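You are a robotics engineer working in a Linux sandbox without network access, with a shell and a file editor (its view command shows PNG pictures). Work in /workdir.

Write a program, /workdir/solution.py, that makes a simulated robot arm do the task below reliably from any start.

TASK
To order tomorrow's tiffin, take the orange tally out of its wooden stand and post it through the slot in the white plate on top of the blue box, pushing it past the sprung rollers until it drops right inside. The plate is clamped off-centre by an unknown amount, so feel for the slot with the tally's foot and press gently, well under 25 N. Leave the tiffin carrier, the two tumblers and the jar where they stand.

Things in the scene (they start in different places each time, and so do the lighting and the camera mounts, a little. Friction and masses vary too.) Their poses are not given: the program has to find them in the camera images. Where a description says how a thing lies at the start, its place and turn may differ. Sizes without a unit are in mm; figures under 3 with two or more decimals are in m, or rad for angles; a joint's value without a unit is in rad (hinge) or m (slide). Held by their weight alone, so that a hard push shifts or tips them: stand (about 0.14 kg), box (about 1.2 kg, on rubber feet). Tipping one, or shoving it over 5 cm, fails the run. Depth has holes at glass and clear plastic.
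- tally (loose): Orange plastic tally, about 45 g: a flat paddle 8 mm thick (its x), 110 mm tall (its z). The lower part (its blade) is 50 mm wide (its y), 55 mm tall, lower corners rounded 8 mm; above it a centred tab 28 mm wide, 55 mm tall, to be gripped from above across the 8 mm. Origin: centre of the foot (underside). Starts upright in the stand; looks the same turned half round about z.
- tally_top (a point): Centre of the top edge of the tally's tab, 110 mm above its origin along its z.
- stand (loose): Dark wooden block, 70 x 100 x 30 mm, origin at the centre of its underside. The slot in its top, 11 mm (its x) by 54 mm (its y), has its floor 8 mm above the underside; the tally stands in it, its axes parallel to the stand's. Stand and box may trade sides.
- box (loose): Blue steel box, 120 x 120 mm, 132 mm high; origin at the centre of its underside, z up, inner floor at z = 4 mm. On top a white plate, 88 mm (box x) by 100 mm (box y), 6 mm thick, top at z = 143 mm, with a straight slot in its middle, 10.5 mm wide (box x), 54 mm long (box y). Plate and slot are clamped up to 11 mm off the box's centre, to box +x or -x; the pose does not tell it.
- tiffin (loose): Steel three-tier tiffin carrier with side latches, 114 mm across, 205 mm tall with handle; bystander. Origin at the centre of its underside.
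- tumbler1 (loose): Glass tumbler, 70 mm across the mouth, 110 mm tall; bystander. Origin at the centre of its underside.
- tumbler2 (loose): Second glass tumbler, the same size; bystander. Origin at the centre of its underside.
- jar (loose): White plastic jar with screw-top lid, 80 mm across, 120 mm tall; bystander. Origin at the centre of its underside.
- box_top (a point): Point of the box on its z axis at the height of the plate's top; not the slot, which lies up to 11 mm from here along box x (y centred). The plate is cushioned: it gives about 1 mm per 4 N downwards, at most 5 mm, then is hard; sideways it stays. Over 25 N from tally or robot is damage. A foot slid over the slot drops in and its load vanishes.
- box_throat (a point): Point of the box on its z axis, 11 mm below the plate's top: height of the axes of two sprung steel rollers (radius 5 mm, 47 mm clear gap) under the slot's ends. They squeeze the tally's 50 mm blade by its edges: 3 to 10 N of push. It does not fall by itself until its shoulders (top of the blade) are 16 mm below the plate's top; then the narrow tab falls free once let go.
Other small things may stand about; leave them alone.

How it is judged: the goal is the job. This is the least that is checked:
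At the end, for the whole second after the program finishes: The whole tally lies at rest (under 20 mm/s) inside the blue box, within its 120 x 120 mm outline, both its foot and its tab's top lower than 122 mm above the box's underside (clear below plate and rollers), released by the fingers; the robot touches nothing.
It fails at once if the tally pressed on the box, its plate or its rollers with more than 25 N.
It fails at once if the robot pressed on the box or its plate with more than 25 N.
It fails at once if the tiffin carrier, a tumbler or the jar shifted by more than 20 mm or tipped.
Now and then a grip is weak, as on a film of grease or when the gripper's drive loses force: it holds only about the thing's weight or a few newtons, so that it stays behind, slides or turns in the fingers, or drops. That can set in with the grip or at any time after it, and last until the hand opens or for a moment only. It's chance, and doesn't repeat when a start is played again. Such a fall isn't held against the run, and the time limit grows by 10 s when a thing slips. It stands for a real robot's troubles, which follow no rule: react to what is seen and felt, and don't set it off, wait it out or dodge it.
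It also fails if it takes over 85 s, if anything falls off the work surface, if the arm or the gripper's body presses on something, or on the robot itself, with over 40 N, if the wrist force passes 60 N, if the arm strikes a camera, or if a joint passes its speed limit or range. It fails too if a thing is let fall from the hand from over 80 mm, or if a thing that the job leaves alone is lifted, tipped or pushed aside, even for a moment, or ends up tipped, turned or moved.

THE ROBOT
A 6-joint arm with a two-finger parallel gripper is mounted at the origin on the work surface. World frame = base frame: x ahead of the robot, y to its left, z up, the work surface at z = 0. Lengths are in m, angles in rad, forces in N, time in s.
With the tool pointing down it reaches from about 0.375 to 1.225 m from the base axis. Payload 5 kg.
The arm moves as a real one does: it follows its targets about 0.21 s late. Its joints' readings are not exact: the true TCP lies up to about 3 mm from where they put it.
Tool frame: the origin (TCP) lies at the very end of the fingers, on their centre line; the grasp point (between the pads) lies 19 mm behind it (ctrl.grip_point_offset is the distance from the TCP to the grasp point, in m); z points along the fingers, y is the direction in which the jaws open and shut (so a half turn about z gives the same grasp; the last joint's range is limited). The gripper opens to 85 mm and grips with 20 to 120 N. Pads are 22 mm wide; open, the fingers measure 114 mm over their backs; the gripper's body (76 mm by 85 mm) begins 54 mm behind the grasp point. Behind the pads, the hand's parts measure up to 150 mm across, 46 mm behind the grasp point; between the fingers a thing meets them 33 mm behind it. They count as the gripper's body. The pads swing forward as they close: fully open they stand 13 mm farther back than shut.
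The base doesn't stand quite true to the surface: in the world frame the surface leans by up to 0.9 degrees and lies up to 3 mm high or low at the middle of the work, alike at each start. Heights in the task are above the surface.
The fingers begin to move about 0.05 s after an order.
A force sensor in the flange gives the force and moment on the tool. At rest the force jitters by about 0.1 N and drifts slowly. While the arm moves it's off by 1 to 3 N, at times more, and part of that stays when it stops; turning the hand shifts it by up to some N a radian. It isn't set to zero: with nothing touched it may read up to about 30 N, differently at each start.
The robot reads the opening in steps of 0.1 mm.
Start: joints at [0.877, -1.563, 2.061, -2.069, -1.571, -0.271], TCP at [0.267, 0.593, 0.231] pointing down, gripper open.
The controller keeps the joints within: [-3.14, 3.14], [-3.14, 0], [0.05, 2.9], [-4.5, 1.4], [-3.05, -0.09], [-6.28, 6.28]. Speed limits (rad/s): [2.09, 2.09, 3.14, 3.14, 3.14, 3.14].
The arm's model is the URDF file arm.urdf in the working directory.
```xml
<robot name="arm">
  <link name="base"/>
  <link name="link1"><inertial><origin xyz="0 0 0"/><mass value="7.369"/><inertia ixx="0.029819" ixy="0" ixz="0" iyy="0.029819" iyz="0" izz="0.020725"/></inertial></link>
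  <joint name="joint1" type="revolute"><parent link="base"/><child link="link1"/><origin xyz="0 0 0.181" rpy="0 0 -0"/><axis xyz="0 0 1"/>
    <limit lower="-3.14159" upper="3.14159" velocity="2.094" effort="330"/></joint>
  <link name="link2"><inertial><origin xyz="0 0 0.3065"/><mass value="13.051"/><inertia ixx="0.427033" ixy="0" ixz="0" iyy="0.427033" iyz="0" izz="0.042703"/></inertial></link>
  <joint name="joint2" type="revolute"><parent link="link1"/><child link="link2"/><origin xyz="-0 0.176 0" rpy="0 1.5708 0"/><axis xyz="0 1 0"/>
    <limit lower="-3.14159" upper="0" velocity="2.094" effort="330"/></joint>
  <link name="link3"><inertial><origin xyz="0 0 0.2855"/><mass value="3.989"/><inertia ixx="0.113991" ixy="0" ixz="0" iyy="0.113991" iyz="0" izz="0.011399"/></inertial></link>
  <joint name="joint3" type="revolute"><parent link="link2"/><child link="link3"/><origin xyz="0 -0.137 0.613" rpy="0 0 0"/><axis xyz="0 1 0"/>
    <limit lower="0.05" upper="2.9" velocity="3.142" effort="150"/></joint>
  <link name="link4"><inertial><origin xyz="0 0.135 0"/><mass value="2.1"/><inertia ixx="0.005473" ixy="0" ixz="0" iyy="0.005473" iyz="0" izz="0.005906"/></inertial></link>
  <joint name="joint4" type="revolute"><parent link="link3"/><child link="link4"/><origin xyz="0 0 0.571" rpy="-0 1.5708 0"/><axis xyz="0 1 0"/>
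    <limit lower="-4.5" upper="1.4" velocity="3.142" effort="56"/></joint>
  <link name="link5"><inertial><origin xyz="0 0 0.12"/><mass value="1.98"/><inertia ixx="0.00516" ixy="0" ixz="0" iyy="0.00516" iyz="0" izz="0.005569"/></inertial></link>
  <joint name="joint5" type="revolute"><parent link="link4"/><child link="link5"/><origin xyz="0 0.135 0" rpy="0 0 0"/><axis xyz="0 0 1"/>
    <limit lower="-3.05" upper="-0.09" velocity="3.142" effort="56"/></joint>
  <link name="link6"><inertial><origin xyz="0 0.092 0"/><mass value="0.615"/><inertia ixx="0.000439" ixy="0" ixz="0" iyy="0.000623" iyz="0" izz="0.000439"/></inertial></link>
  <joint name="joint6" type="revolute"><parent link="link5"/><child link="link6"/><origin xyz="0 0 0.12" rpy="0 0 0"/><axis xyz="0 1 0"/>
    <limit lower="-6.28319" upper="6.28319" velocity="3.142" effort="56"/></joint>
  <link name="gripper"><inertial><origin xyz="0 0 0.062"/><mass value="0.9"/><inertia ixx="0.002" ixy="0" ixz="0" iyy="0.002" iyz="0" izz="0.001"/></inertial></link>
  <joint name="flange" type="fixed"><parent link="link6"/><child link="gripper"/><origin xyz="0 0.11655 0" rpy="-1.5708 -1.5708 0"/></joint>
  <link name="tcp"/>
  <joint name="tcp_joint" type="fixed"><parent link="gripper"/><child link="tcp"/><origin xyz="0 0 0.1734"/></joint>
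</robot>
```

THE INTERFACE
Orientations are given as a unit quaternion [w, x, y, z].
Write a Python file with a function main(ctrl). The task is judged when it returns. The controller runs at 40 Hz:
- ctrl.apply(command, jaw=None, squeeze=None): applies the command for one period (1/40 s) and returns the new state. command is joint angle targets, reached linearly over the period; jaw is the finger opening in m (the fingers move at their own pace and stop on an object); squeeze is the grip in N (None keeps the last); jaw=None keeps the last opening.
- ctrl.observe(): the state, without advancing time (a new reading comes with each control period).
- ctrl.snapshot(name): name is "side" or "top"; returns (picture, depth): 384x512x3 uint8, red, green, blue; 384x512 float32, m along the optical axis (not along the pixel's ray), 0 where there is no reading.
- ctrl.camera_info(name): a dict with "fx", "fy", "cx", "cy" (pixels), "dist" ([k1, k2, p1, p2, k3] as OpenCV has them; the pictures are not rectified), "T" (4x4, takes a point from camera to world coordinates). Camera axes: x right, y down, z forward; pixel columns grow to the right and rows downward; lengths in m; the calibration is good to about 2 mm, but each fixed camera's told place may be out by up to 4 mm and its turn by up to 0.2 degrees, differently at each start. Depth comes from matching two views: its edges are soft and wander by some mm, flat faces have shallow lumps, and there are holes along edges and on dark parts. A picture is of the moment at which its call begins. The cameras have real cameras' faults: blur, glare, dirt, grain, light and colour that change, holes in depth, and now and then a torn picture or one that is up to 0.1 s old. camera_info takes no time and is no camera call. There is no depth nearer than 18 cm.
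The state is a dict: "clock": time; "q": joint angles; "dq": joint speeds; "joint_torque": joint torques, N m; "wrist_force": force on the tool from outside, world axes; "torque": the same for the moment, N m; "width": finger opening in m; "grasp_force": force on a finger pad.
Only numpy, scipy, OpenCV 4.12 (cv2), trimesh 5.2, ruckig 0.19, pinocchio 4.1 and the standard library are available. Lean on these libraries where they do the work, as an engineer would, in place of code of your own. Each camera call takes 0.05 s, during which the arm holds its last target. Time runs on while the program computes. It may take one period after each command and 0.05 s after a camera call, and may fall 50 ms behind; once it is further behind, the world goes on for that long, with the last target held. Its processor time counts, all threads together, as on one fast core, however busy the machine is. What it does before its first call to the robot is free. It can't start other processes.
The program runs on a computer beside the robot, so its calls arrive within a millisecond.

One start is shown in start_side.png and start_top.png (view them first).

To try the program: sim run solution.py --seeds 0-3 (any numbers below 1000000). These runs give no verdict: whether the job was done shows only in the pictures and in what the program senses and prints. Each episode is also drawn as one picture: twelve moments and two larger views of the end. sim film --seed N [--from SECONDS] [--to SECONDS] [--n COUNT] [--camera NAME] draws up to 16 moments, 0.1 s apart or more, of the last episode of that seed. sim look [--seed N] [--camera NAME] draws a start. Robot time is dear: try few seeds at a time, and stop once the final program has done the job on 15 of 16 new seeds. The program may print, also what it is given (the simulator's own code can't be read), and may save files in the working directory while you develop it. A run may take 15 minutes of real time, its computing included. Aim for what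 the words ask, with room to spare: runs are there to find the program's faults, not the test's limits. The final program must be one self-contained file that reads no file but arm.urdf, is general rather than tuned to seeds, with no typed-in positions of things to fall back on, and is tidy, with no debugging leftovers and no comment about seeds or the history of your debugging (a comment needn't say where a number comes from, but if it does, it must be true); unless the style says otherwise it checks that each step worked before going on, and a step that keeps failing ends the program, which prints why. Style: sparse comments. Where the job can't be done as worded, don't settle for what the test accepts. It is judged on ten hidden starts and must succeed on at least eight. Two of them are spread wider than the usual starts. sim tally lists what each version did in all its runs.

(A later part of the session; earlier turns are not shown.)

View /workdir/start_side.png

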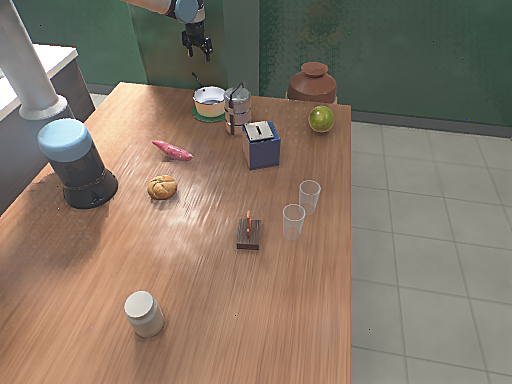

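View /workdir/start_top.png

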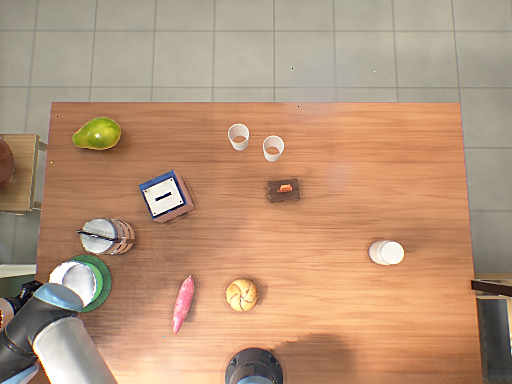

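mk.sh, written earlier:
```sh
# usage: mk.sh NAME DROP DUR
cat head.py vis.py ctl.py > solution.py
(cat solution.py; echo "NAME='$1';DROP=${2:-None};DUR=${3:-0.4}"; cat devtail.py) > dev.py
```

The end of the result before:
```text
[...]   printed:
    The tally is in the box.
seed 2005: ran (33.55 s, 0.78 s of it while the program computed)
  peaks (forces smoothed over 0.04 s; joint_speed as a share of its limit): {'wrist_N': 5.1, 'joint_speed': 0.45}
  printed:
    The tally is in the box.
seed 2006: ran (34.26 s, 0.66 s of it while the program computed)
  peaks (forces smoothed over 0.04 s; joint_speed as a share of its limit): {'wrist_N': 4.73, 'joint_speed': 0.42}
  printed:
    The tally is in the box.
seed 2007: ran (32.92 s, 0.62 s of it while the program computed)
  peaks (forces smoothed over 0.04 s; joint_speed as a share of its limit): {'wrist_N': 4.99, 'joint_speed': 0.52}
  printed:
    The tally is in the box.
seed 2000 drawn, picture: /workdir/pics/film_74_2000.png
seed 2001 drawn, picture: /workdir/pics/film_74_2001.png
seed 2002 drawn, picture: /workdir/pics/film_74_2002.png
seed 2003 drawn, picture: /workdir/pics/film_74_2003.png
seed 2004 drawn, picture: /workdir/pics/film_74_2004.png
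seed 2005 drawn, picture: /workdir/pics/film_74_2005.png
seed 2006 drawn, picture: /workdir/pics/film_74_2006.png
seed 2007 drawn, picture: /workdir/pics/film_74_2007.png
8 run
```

```bash
cd /workdir; sim run solution.py --seeds 2008-2015 | grep -v drawn; python3 - <<'E'
import cv2,glob,numpy as np
for k,rg in enumerate((range(2000,2008),range(2008,2016))):
    ims=[]
    for s in rg:
        a=cv2.imread(glob.glob(f'pics/film_*_{s}.png')[0])
        ims.append(np.hstack([cv2.resize(a[:225,:300],(440,330)),cv2.resize(a[675:,600:],(440,330),interpolation=cv2.INTER_AREA)]))
    cv2.imwrite(f'pics/end{k}.png',np.hstack([np.vstack(ims[:4]),np.vstack(ims[4:])]))
E
```

View /workdir/pics/end0.png

View /workdir/pics/end1.png

```text
seed 2008: ran (32.8 s, 0.62 s of it while the program computed)
  peaks (forces smoothed over 0.04 s; joint_speed as a share of its limit): {'wrist_N': 4.81, 'joint_speed': 0.52}
  printed:
    The tally is in the box.
seed 2009: ran (32.72 s, 0.67 s of it while the program computed)
  peaks (forces smoothed over 0.04 s; joint_speed as a share of its limit): {'wrist_N': 4.67, 'joint_speed': 0.5}
  printed:
    The tally is in the box.
seed 2010: ran (32.87 s, 0.72 s of it while the program computed)
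  peaks (forces smoothed over 0.04 s; joint_speed as a share of its limit): {'wrist_N': 4.77, 'joint_speed': 0.48}
  printed:
    The tally is in the box.
seed 2011: ran (33.67 s, 0.49 s of it while the program computed)
  peaks (forces smoothed over 0.04 s; joint_speed as a share of its limit): {'wrist_N': 5.26, 'joint_speed': 0.41}
  printed:
    The tally is in the box.
seed 2012: ran (35.18 s, 1.16 s of it while the program computed)
  peaks (forces smoothed over 0.04 s; joint_speed as a share of its limit): {'wrist_N': 5.41, 'joint_speed': 0.43}
  printed:
    The tally is in the box.
seed 2013: ran (34.06 s, 0.71 s of it while the program computed)
  peaks (forces smoothed over 0.04 s; joint_speed as a share of its limit): {'wrist_N': 5.06, 'joint_speed': 0.53}
  printed:
    The tally is in the box.
seed 2014: ran (34.63 s, 1.21 s of it while the program computed)
  peaks (forces smoothed over 0.04 s; joint_speed as a share of its limit): {'wrist_N': 4.43, 'joint_speed': 0.43}
  printed:
    The tally is in the box.
seed 2015: ran (32.9 s, 0.7 s of it while the program computed)
  peaks (forces smoothed over 0.04 s; joint_speed as a share of its limit): {'wrist_N': 4.54, 'joint_speed': 0.5}
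  printed:
    The tally is in the box.
8 run
```

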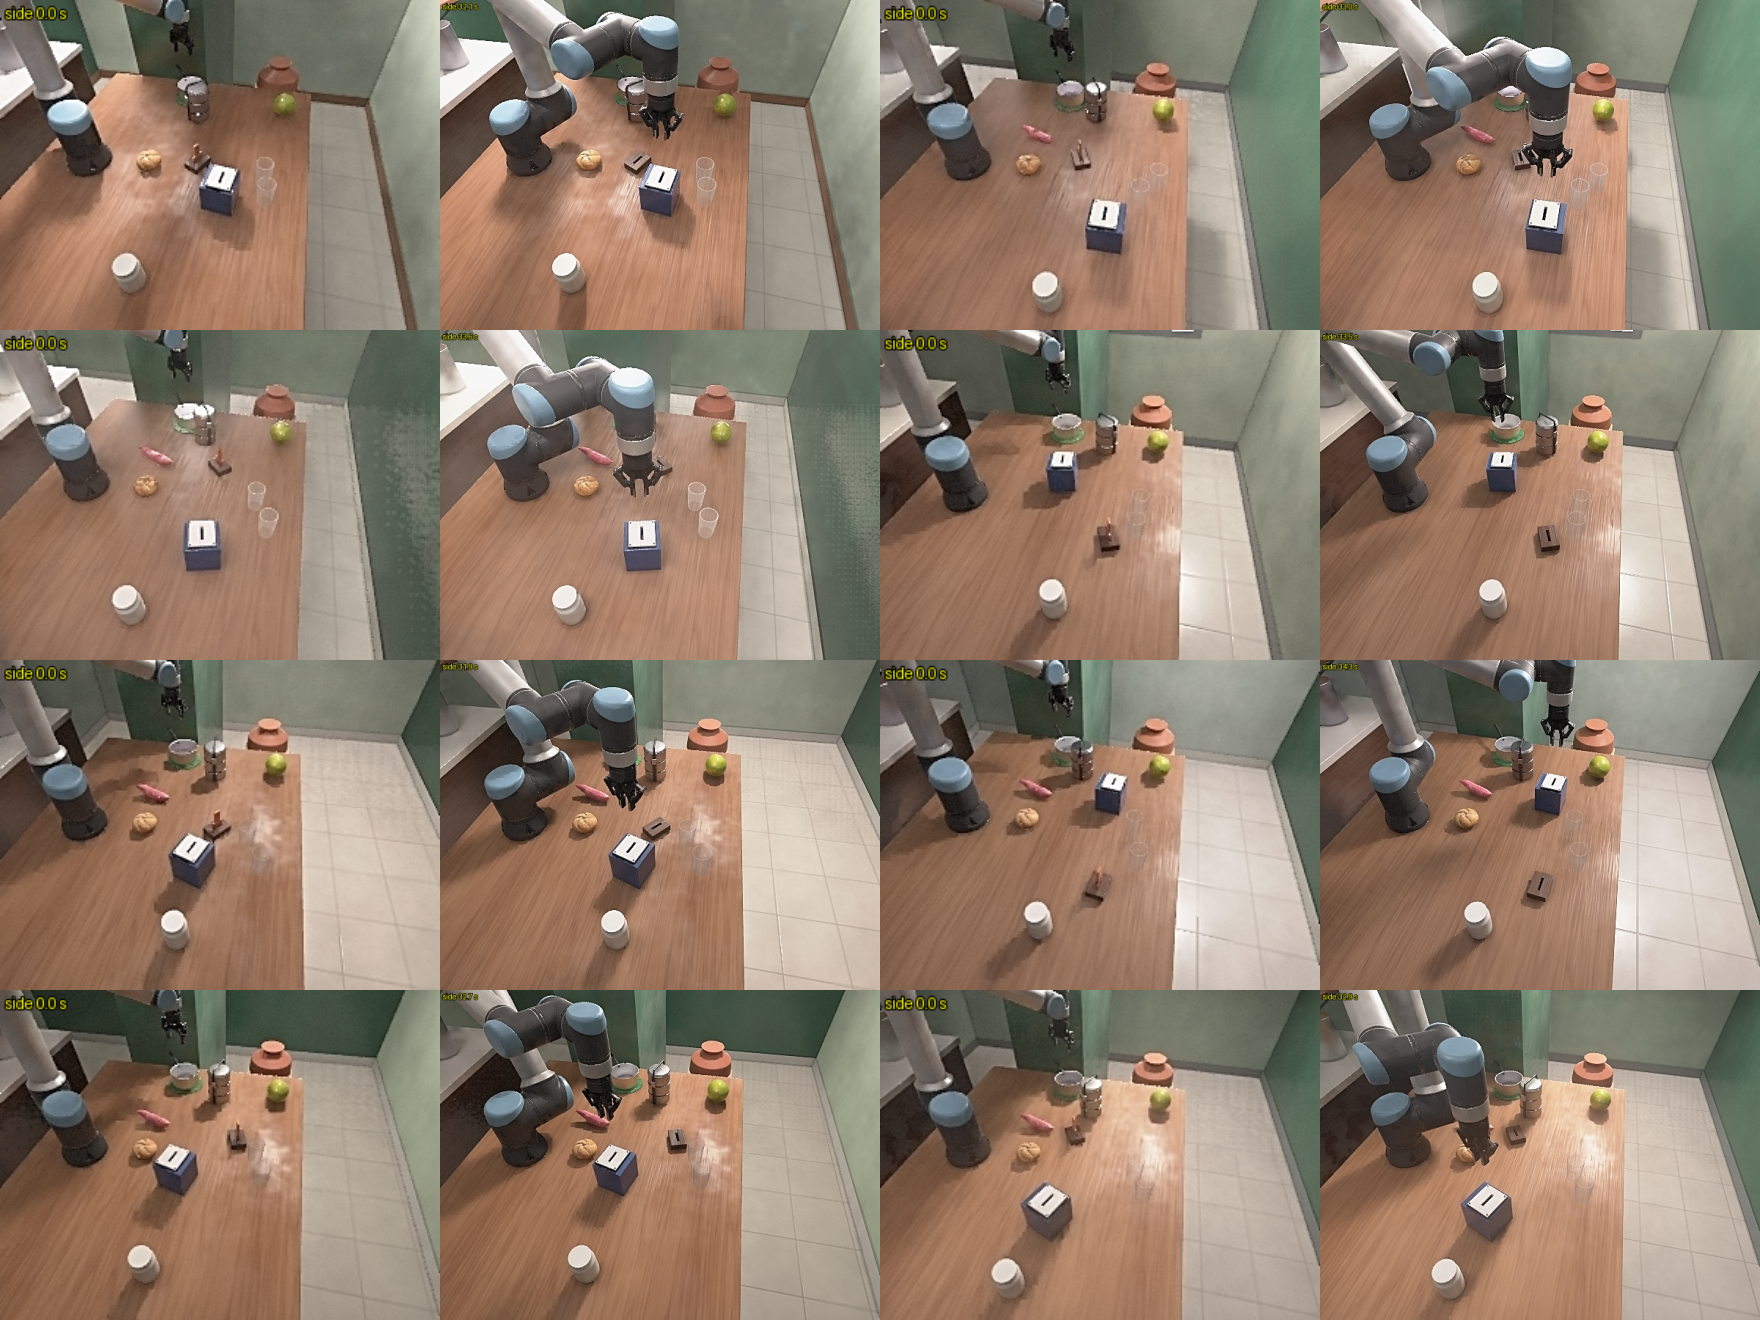

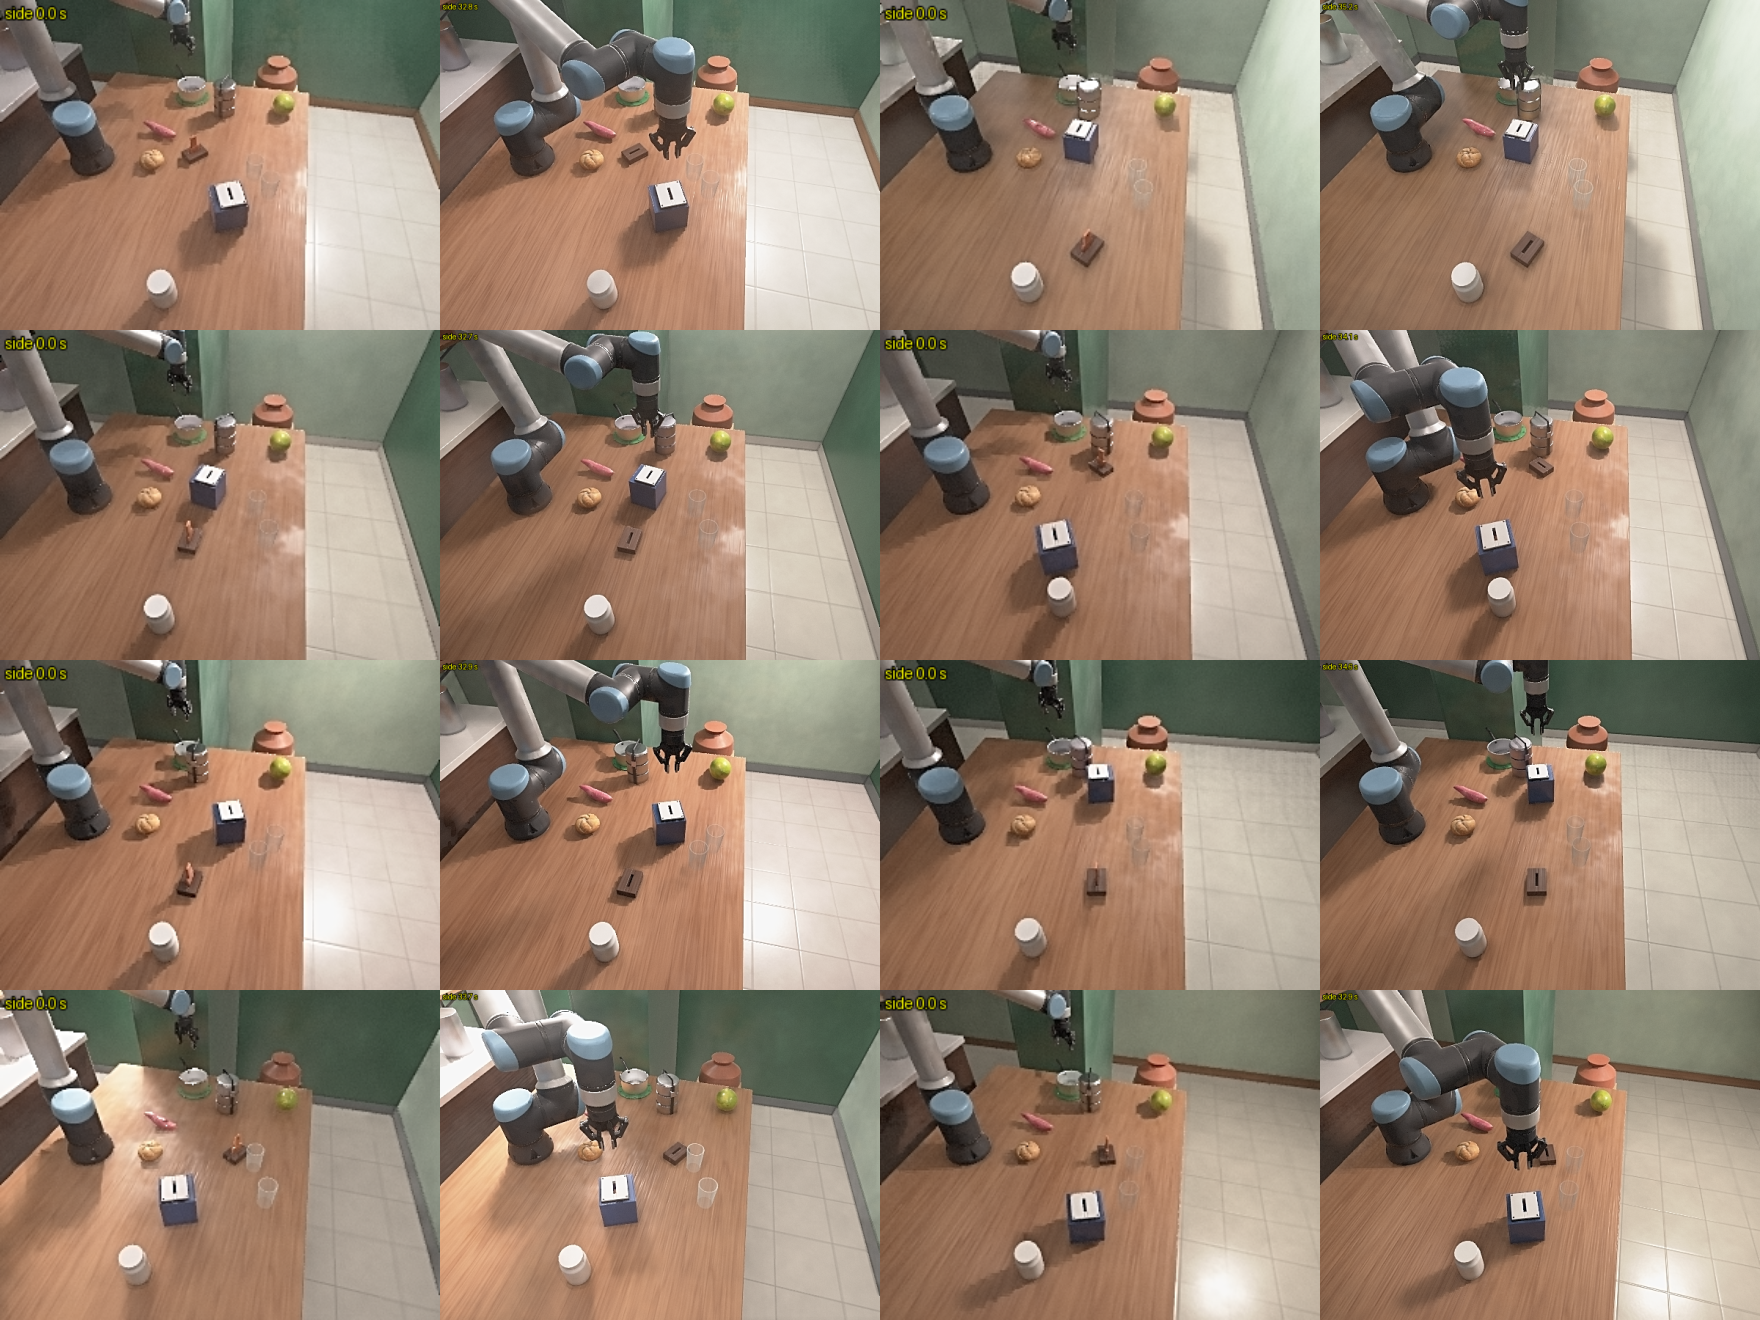

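```bash
cd /workdir; cat > mock.py <<'E'
import numpy as np, pickle, solution as S
D=pickle.load(open('data/m_0.38087.pkl','rb'))
class C:
    q=np.array([0.877,-1.563,2.061,-2.069,-1.571,-0.271]);w=.007;t=0
    def observe(s): return dict(q=s.q,wrist_force=np.zeros(3),torque=np.zeros(3),width=s.w,grasp_force=80.,clock=s.t)
    def apply(s,q,jaw=None,squeeze=None):
        s.q=q;s.t+=.025
        if jaw is not None:s.w=max(jaw,.007)
        return s.observe()
    def camera_info(s,n): return D['info'][n]
arm=S.Arm(C());P=S.pose((.56,-.18,.143),(0,0,.42));sl=S.Slot(arm,P,P,S.FACE_GRIP);arm.move(sl.tool(sl.p))
seq=iter([np.array([0,.014]),np.array([0,.001])])
sl.sight_foot=lambda:next(seq)
def touch(lowest): sl.go(z=0.);return True
sl.touch=touch
o=sl.reseat
def r(s): o(s);print('after reseat',sl.p.round(4),'turn',round(sl.turn,2))
sl.reseat=r
print(sl.stand_on_plate(False),sl.p)
sl.p=np.array([0,0,-.007]);sl.change_grip();print('changed grip',sl.turn,sl.p)
E
python3 mock.py; md5sum solution.py; sim tally; mkdir -p dev && mv cap.py v.py v2.py v3.py percep.py proto*.py plot.py pl2.py rp.py t[0-9]*.py head.py vis.py ctl.py devtail.py dev.py dev2.py mk.sh mock.py dev/; rm -rf data __pycache__; ls
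```

```text
The tally may have slipped in the fingers: gripping it afresh.
after reseat [0.0177 0.0102 0.005 ] turn 0.55
[ 0.00027121 -0.00096252] [0.024 0.    0.   ]
changed grip 0.0 [ 0.      0.     -0.0454]
437a1089c151ddf467bf9fde3beb90b7  solution.py
versions 1-2: 11 runs
version 3, dev.py: 4 runs, on seeds 3-6; peak wrist force 5 N, highest fall 48 mm, largest shift of a thing to be left alone 2 mm
version 4, dev.py: 6 runs, on seeds 8-13; peak wrist force 5 N, highest fall 103 mm, largest shift of a thing to be left alone 2 mm
version 5, dev.py: 4 runs, on seeds 8-9,12-13; peak wrist force 24 N, highest fall 83 mm, largest shift of a thing to be left alone 11 mm
version 6, dev.py: 4 runs, on seeds 14-17; peak wrist force 20 N, highest fall 132 mm, largest shift of a thing to be left alone 1 mm
version 7, cap.py: 24 runs, on seeds 100-123; peak wrist force 0 N, highest fall 0 mm, largest shift of a thing to be left alone 0 mm
version 8, dev.py: 3 runs, on seeds 14,18-19; peak wrist force 5 N, highest fall 150 mm, largest shift of a thing to be left alone 2 mm
version 9, dev.py: 1 runs, on seeds 19; peak wrist force 6 N, highest fall 138 mm, largest shift of a thing to be left alone 0 mm
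version 10, dev.py: 1 runs, on seeds 19; peak wrist force 16 N, highest fall 125 mm, largest shift of a thing to be left alone 0 mm
version 11, dev2.py: 1 runs, on seeds 20; peak wrist force 7 N, highest fall 44 mm, largest shift of a thing to be left alone 0 mm
version 12, dev.py: 3 runs, on seeds 21-23; peak wrist force 5 N, highest fall 46 mm, largest shift of a thing to be left alone 0 mm
version 13, dev.py: 4 runs, on seeds 6,9,20,23; peak wrist force 6 N, highest fall 42 mm, largest shift of a thing to be left alone 3 mm
version 14, solution.py as it stands: 16 runs, on seeds 2000-2015; peak wrist force 6 N, highest fall 49 mm, largest shift of a thing to be left alone 8 mm
arm.urdf
dev
pics
solution.py
start_side.png
start_top.png
```

```bash
cd /workdir; sim film --seed 2000 --from 0 --to 40 --n 2 --camera top; python3 -c "
import cv2,glob;print([(f,cv2.imread(f).shape) for f in glob.glob('pics/part*2000*')])"; sim tally --help
```

```text
picture: /workdir/pics/part_2_2000.png
[('pics/part_2_2000.png', (450, 1200, 3))]
usage: sim tally [-h] [program]

positional arguments:
  program

options:
  -h, --help  show this help message and exit
```

```bash
cd /workdir; sim tally solution.py; for s in $(seq 2000 2015); do sim film --seed $s --from 0 --to 40 --n 2 --camera top >/dev/null; done; python3 - <<'E'
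import cv2,glob,numpy as np
ims=[]
for s in range(2000,2016):
    a=cv2.imread(sorted(glob.glob(f'pics/part_*_{s}.png'))[-1]).astype(np.float32)
    l,r=np.log(a[:,:600]+10),np.log(a[:,600:]+10);d=r-l;d-=np.median(d,axis=(0,1))
    ims.append(np.uint8(np.clip(d*200+128,0,255))[110:410,50:540])
cv2.imwrite('pics/a.png',np.vstack([np.hstack(ims[i:i+4]) for i in range(0,16,4)]))
E
```

View /workdir/pics/a.png

```text
versions 1-2: 11 runs
version 3, dev.py: 4 runs, on seeds 3-6; peak wrist force 5 N, highest fall 48 mm, largest shift of a thing to be left alone 2 mm
version 4, dev.py: 6 runs, on seeds 8-13; peak wrist force 5 N, highest fall 103 mm, largest shift of a thing to be left alone 2 mm
version 5, dev.py: 4 runs, on seeds 8-9,12-13; peak wrist force 24 N, highest fall 83 mm, largest shift of a thing to be left alone 11 mm
version 6, dev.py: 4 runs, on seeds 14-17; peak wrist force 20 N, highest fall 132 mm, largest shift of a thing to be left alone 1 mm
version 7, cap.py: 24 runs, on seeds 100-123; peak wrist force 0 N, highest fall 0 mm, largest shift of a thing to be left alone 0 mm
version 8, dev.py: 3 runs, on seeds 14,18-19; peak wrist force 5 N, highest fall 150 mm, largest shift of a thing to be left alone 2 mm
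version 9, dev.py: 1 runs, on seeds 19; peak wrist force 6 N, highest fall 138 mm, largest shift of a thing to be left alone 0 mm
version 10, dev.py: 1 runs, on seeds 19; peak wrist force 16 N, highest fall 125 mm, largest shift of a thing to be left alone 0 mm
version 11, dev2.py: 1 runs, on seeds 20; peak wrist force 7 N, highest fall 44 mm, largest shift of a thing to be left alone 0 mm
version 12, dev.py: 3 runs, on seeds 21-23; peak wrist force 5 N, highest fall 46 mm, largest shift of a thing to be left alone 0 mm
version 13, dev.py: 4 runs, on seeds 6,9,20,23; peak wrist force 6 N, highest fall 42 mm, largest shift of a thing to be left alone 3 mm
version 14, solution.py as it stands: 16 runs, on seeds 2000-2015; peak wrist force 6 N, highest fall 49 mm, largest shift of a thing to be left alone 8 mm
```

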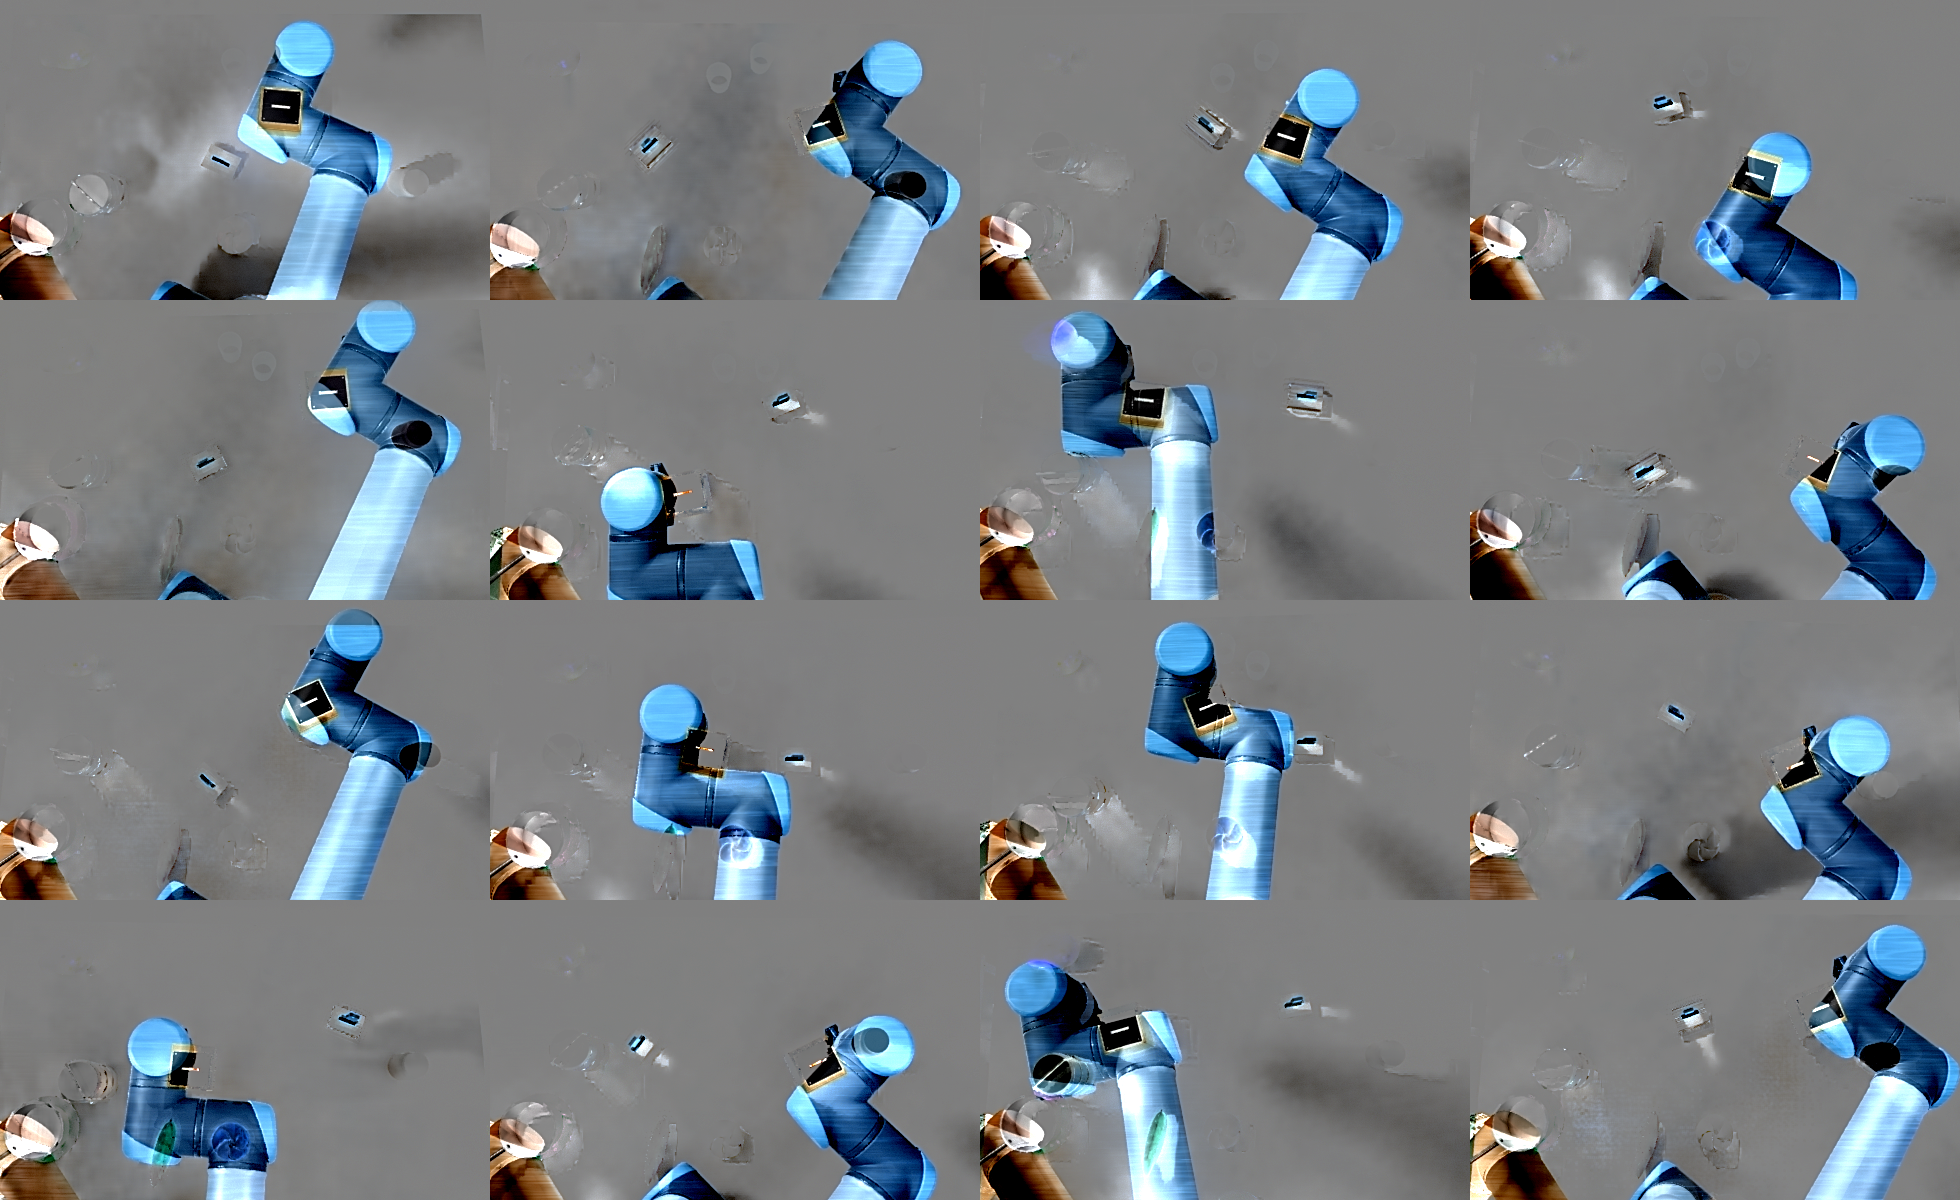

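```bash
cd /workdir; python3 - <<'E'
import cv2,glob,numpy as np
ims=[]
for s,(x,y) in {2001:(162,146),2002:(230,128),2003:(200,106),2006:(328,100),2007:(178,170)}.items():
    a=cv2.imread(sorted(glob.glob(f'pics/part_*_{s}.png'))[-1]);x+=50;y+=110
    c=[cv2.resize(a[y-30:y+30,o+x-30:o+x+30],None,fx=6,fy=6,interpolation=cv2.INTER_CUBIC) for o in(0,600)]
    m=[]
    for k in c:
        g=cv2.GaussianBlur(k,(0,0),3)[...,2];t=g<0.72*np.median(g)
        for i in range(0,360,60):cv2.line(k,(i,0),(i,360),(0,255,0));cv2.line(k,(0,i),(360,i),(0,255,0))
    ims.append(np.vstack(c))
cv2.imwrite('pics/a.png',np.hstack(ims))
E
```

View /workdir/pics/a.png

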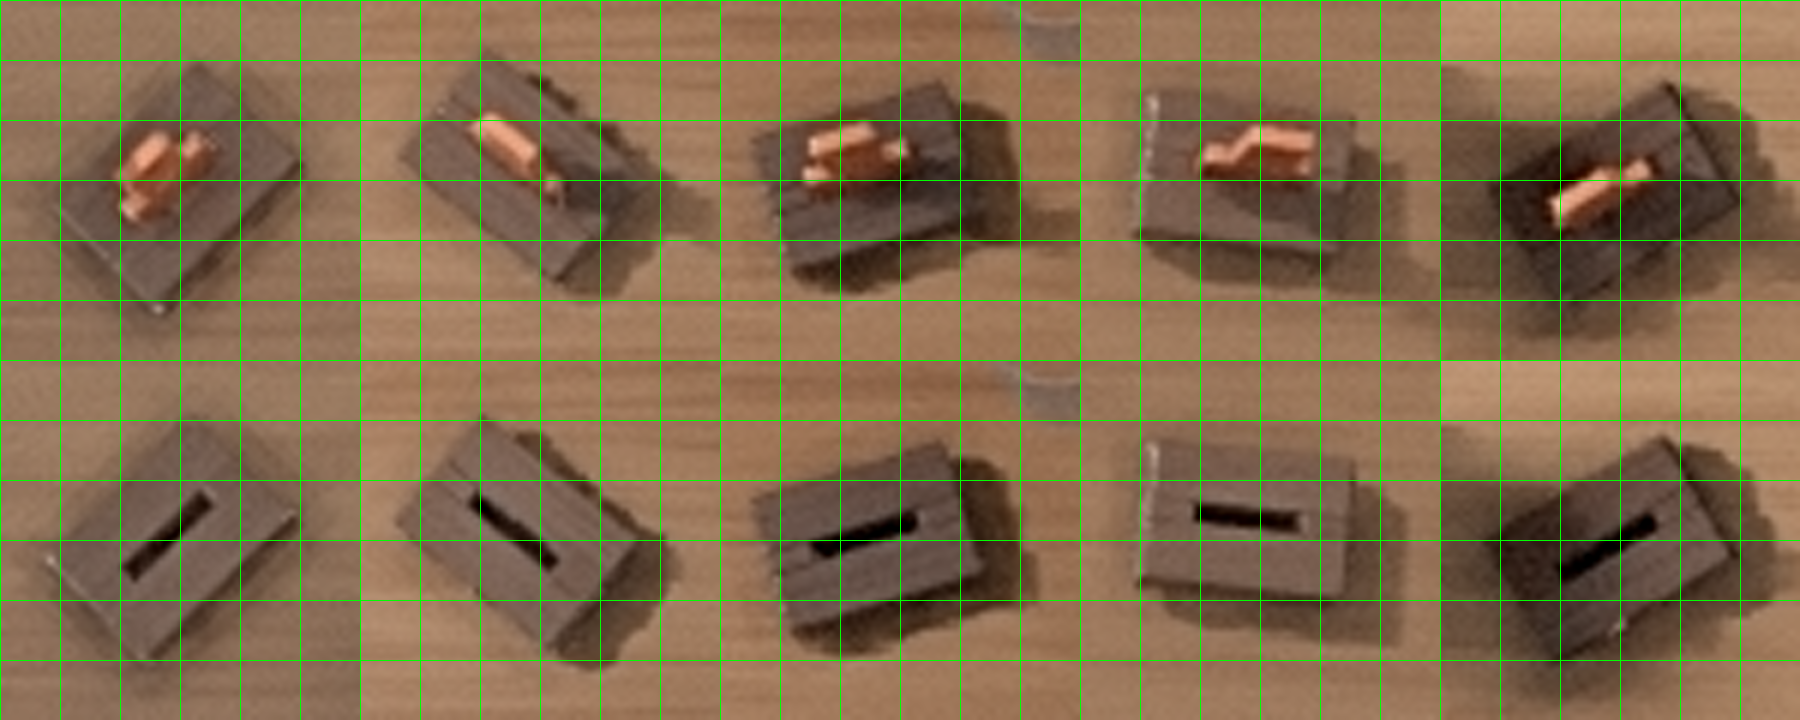

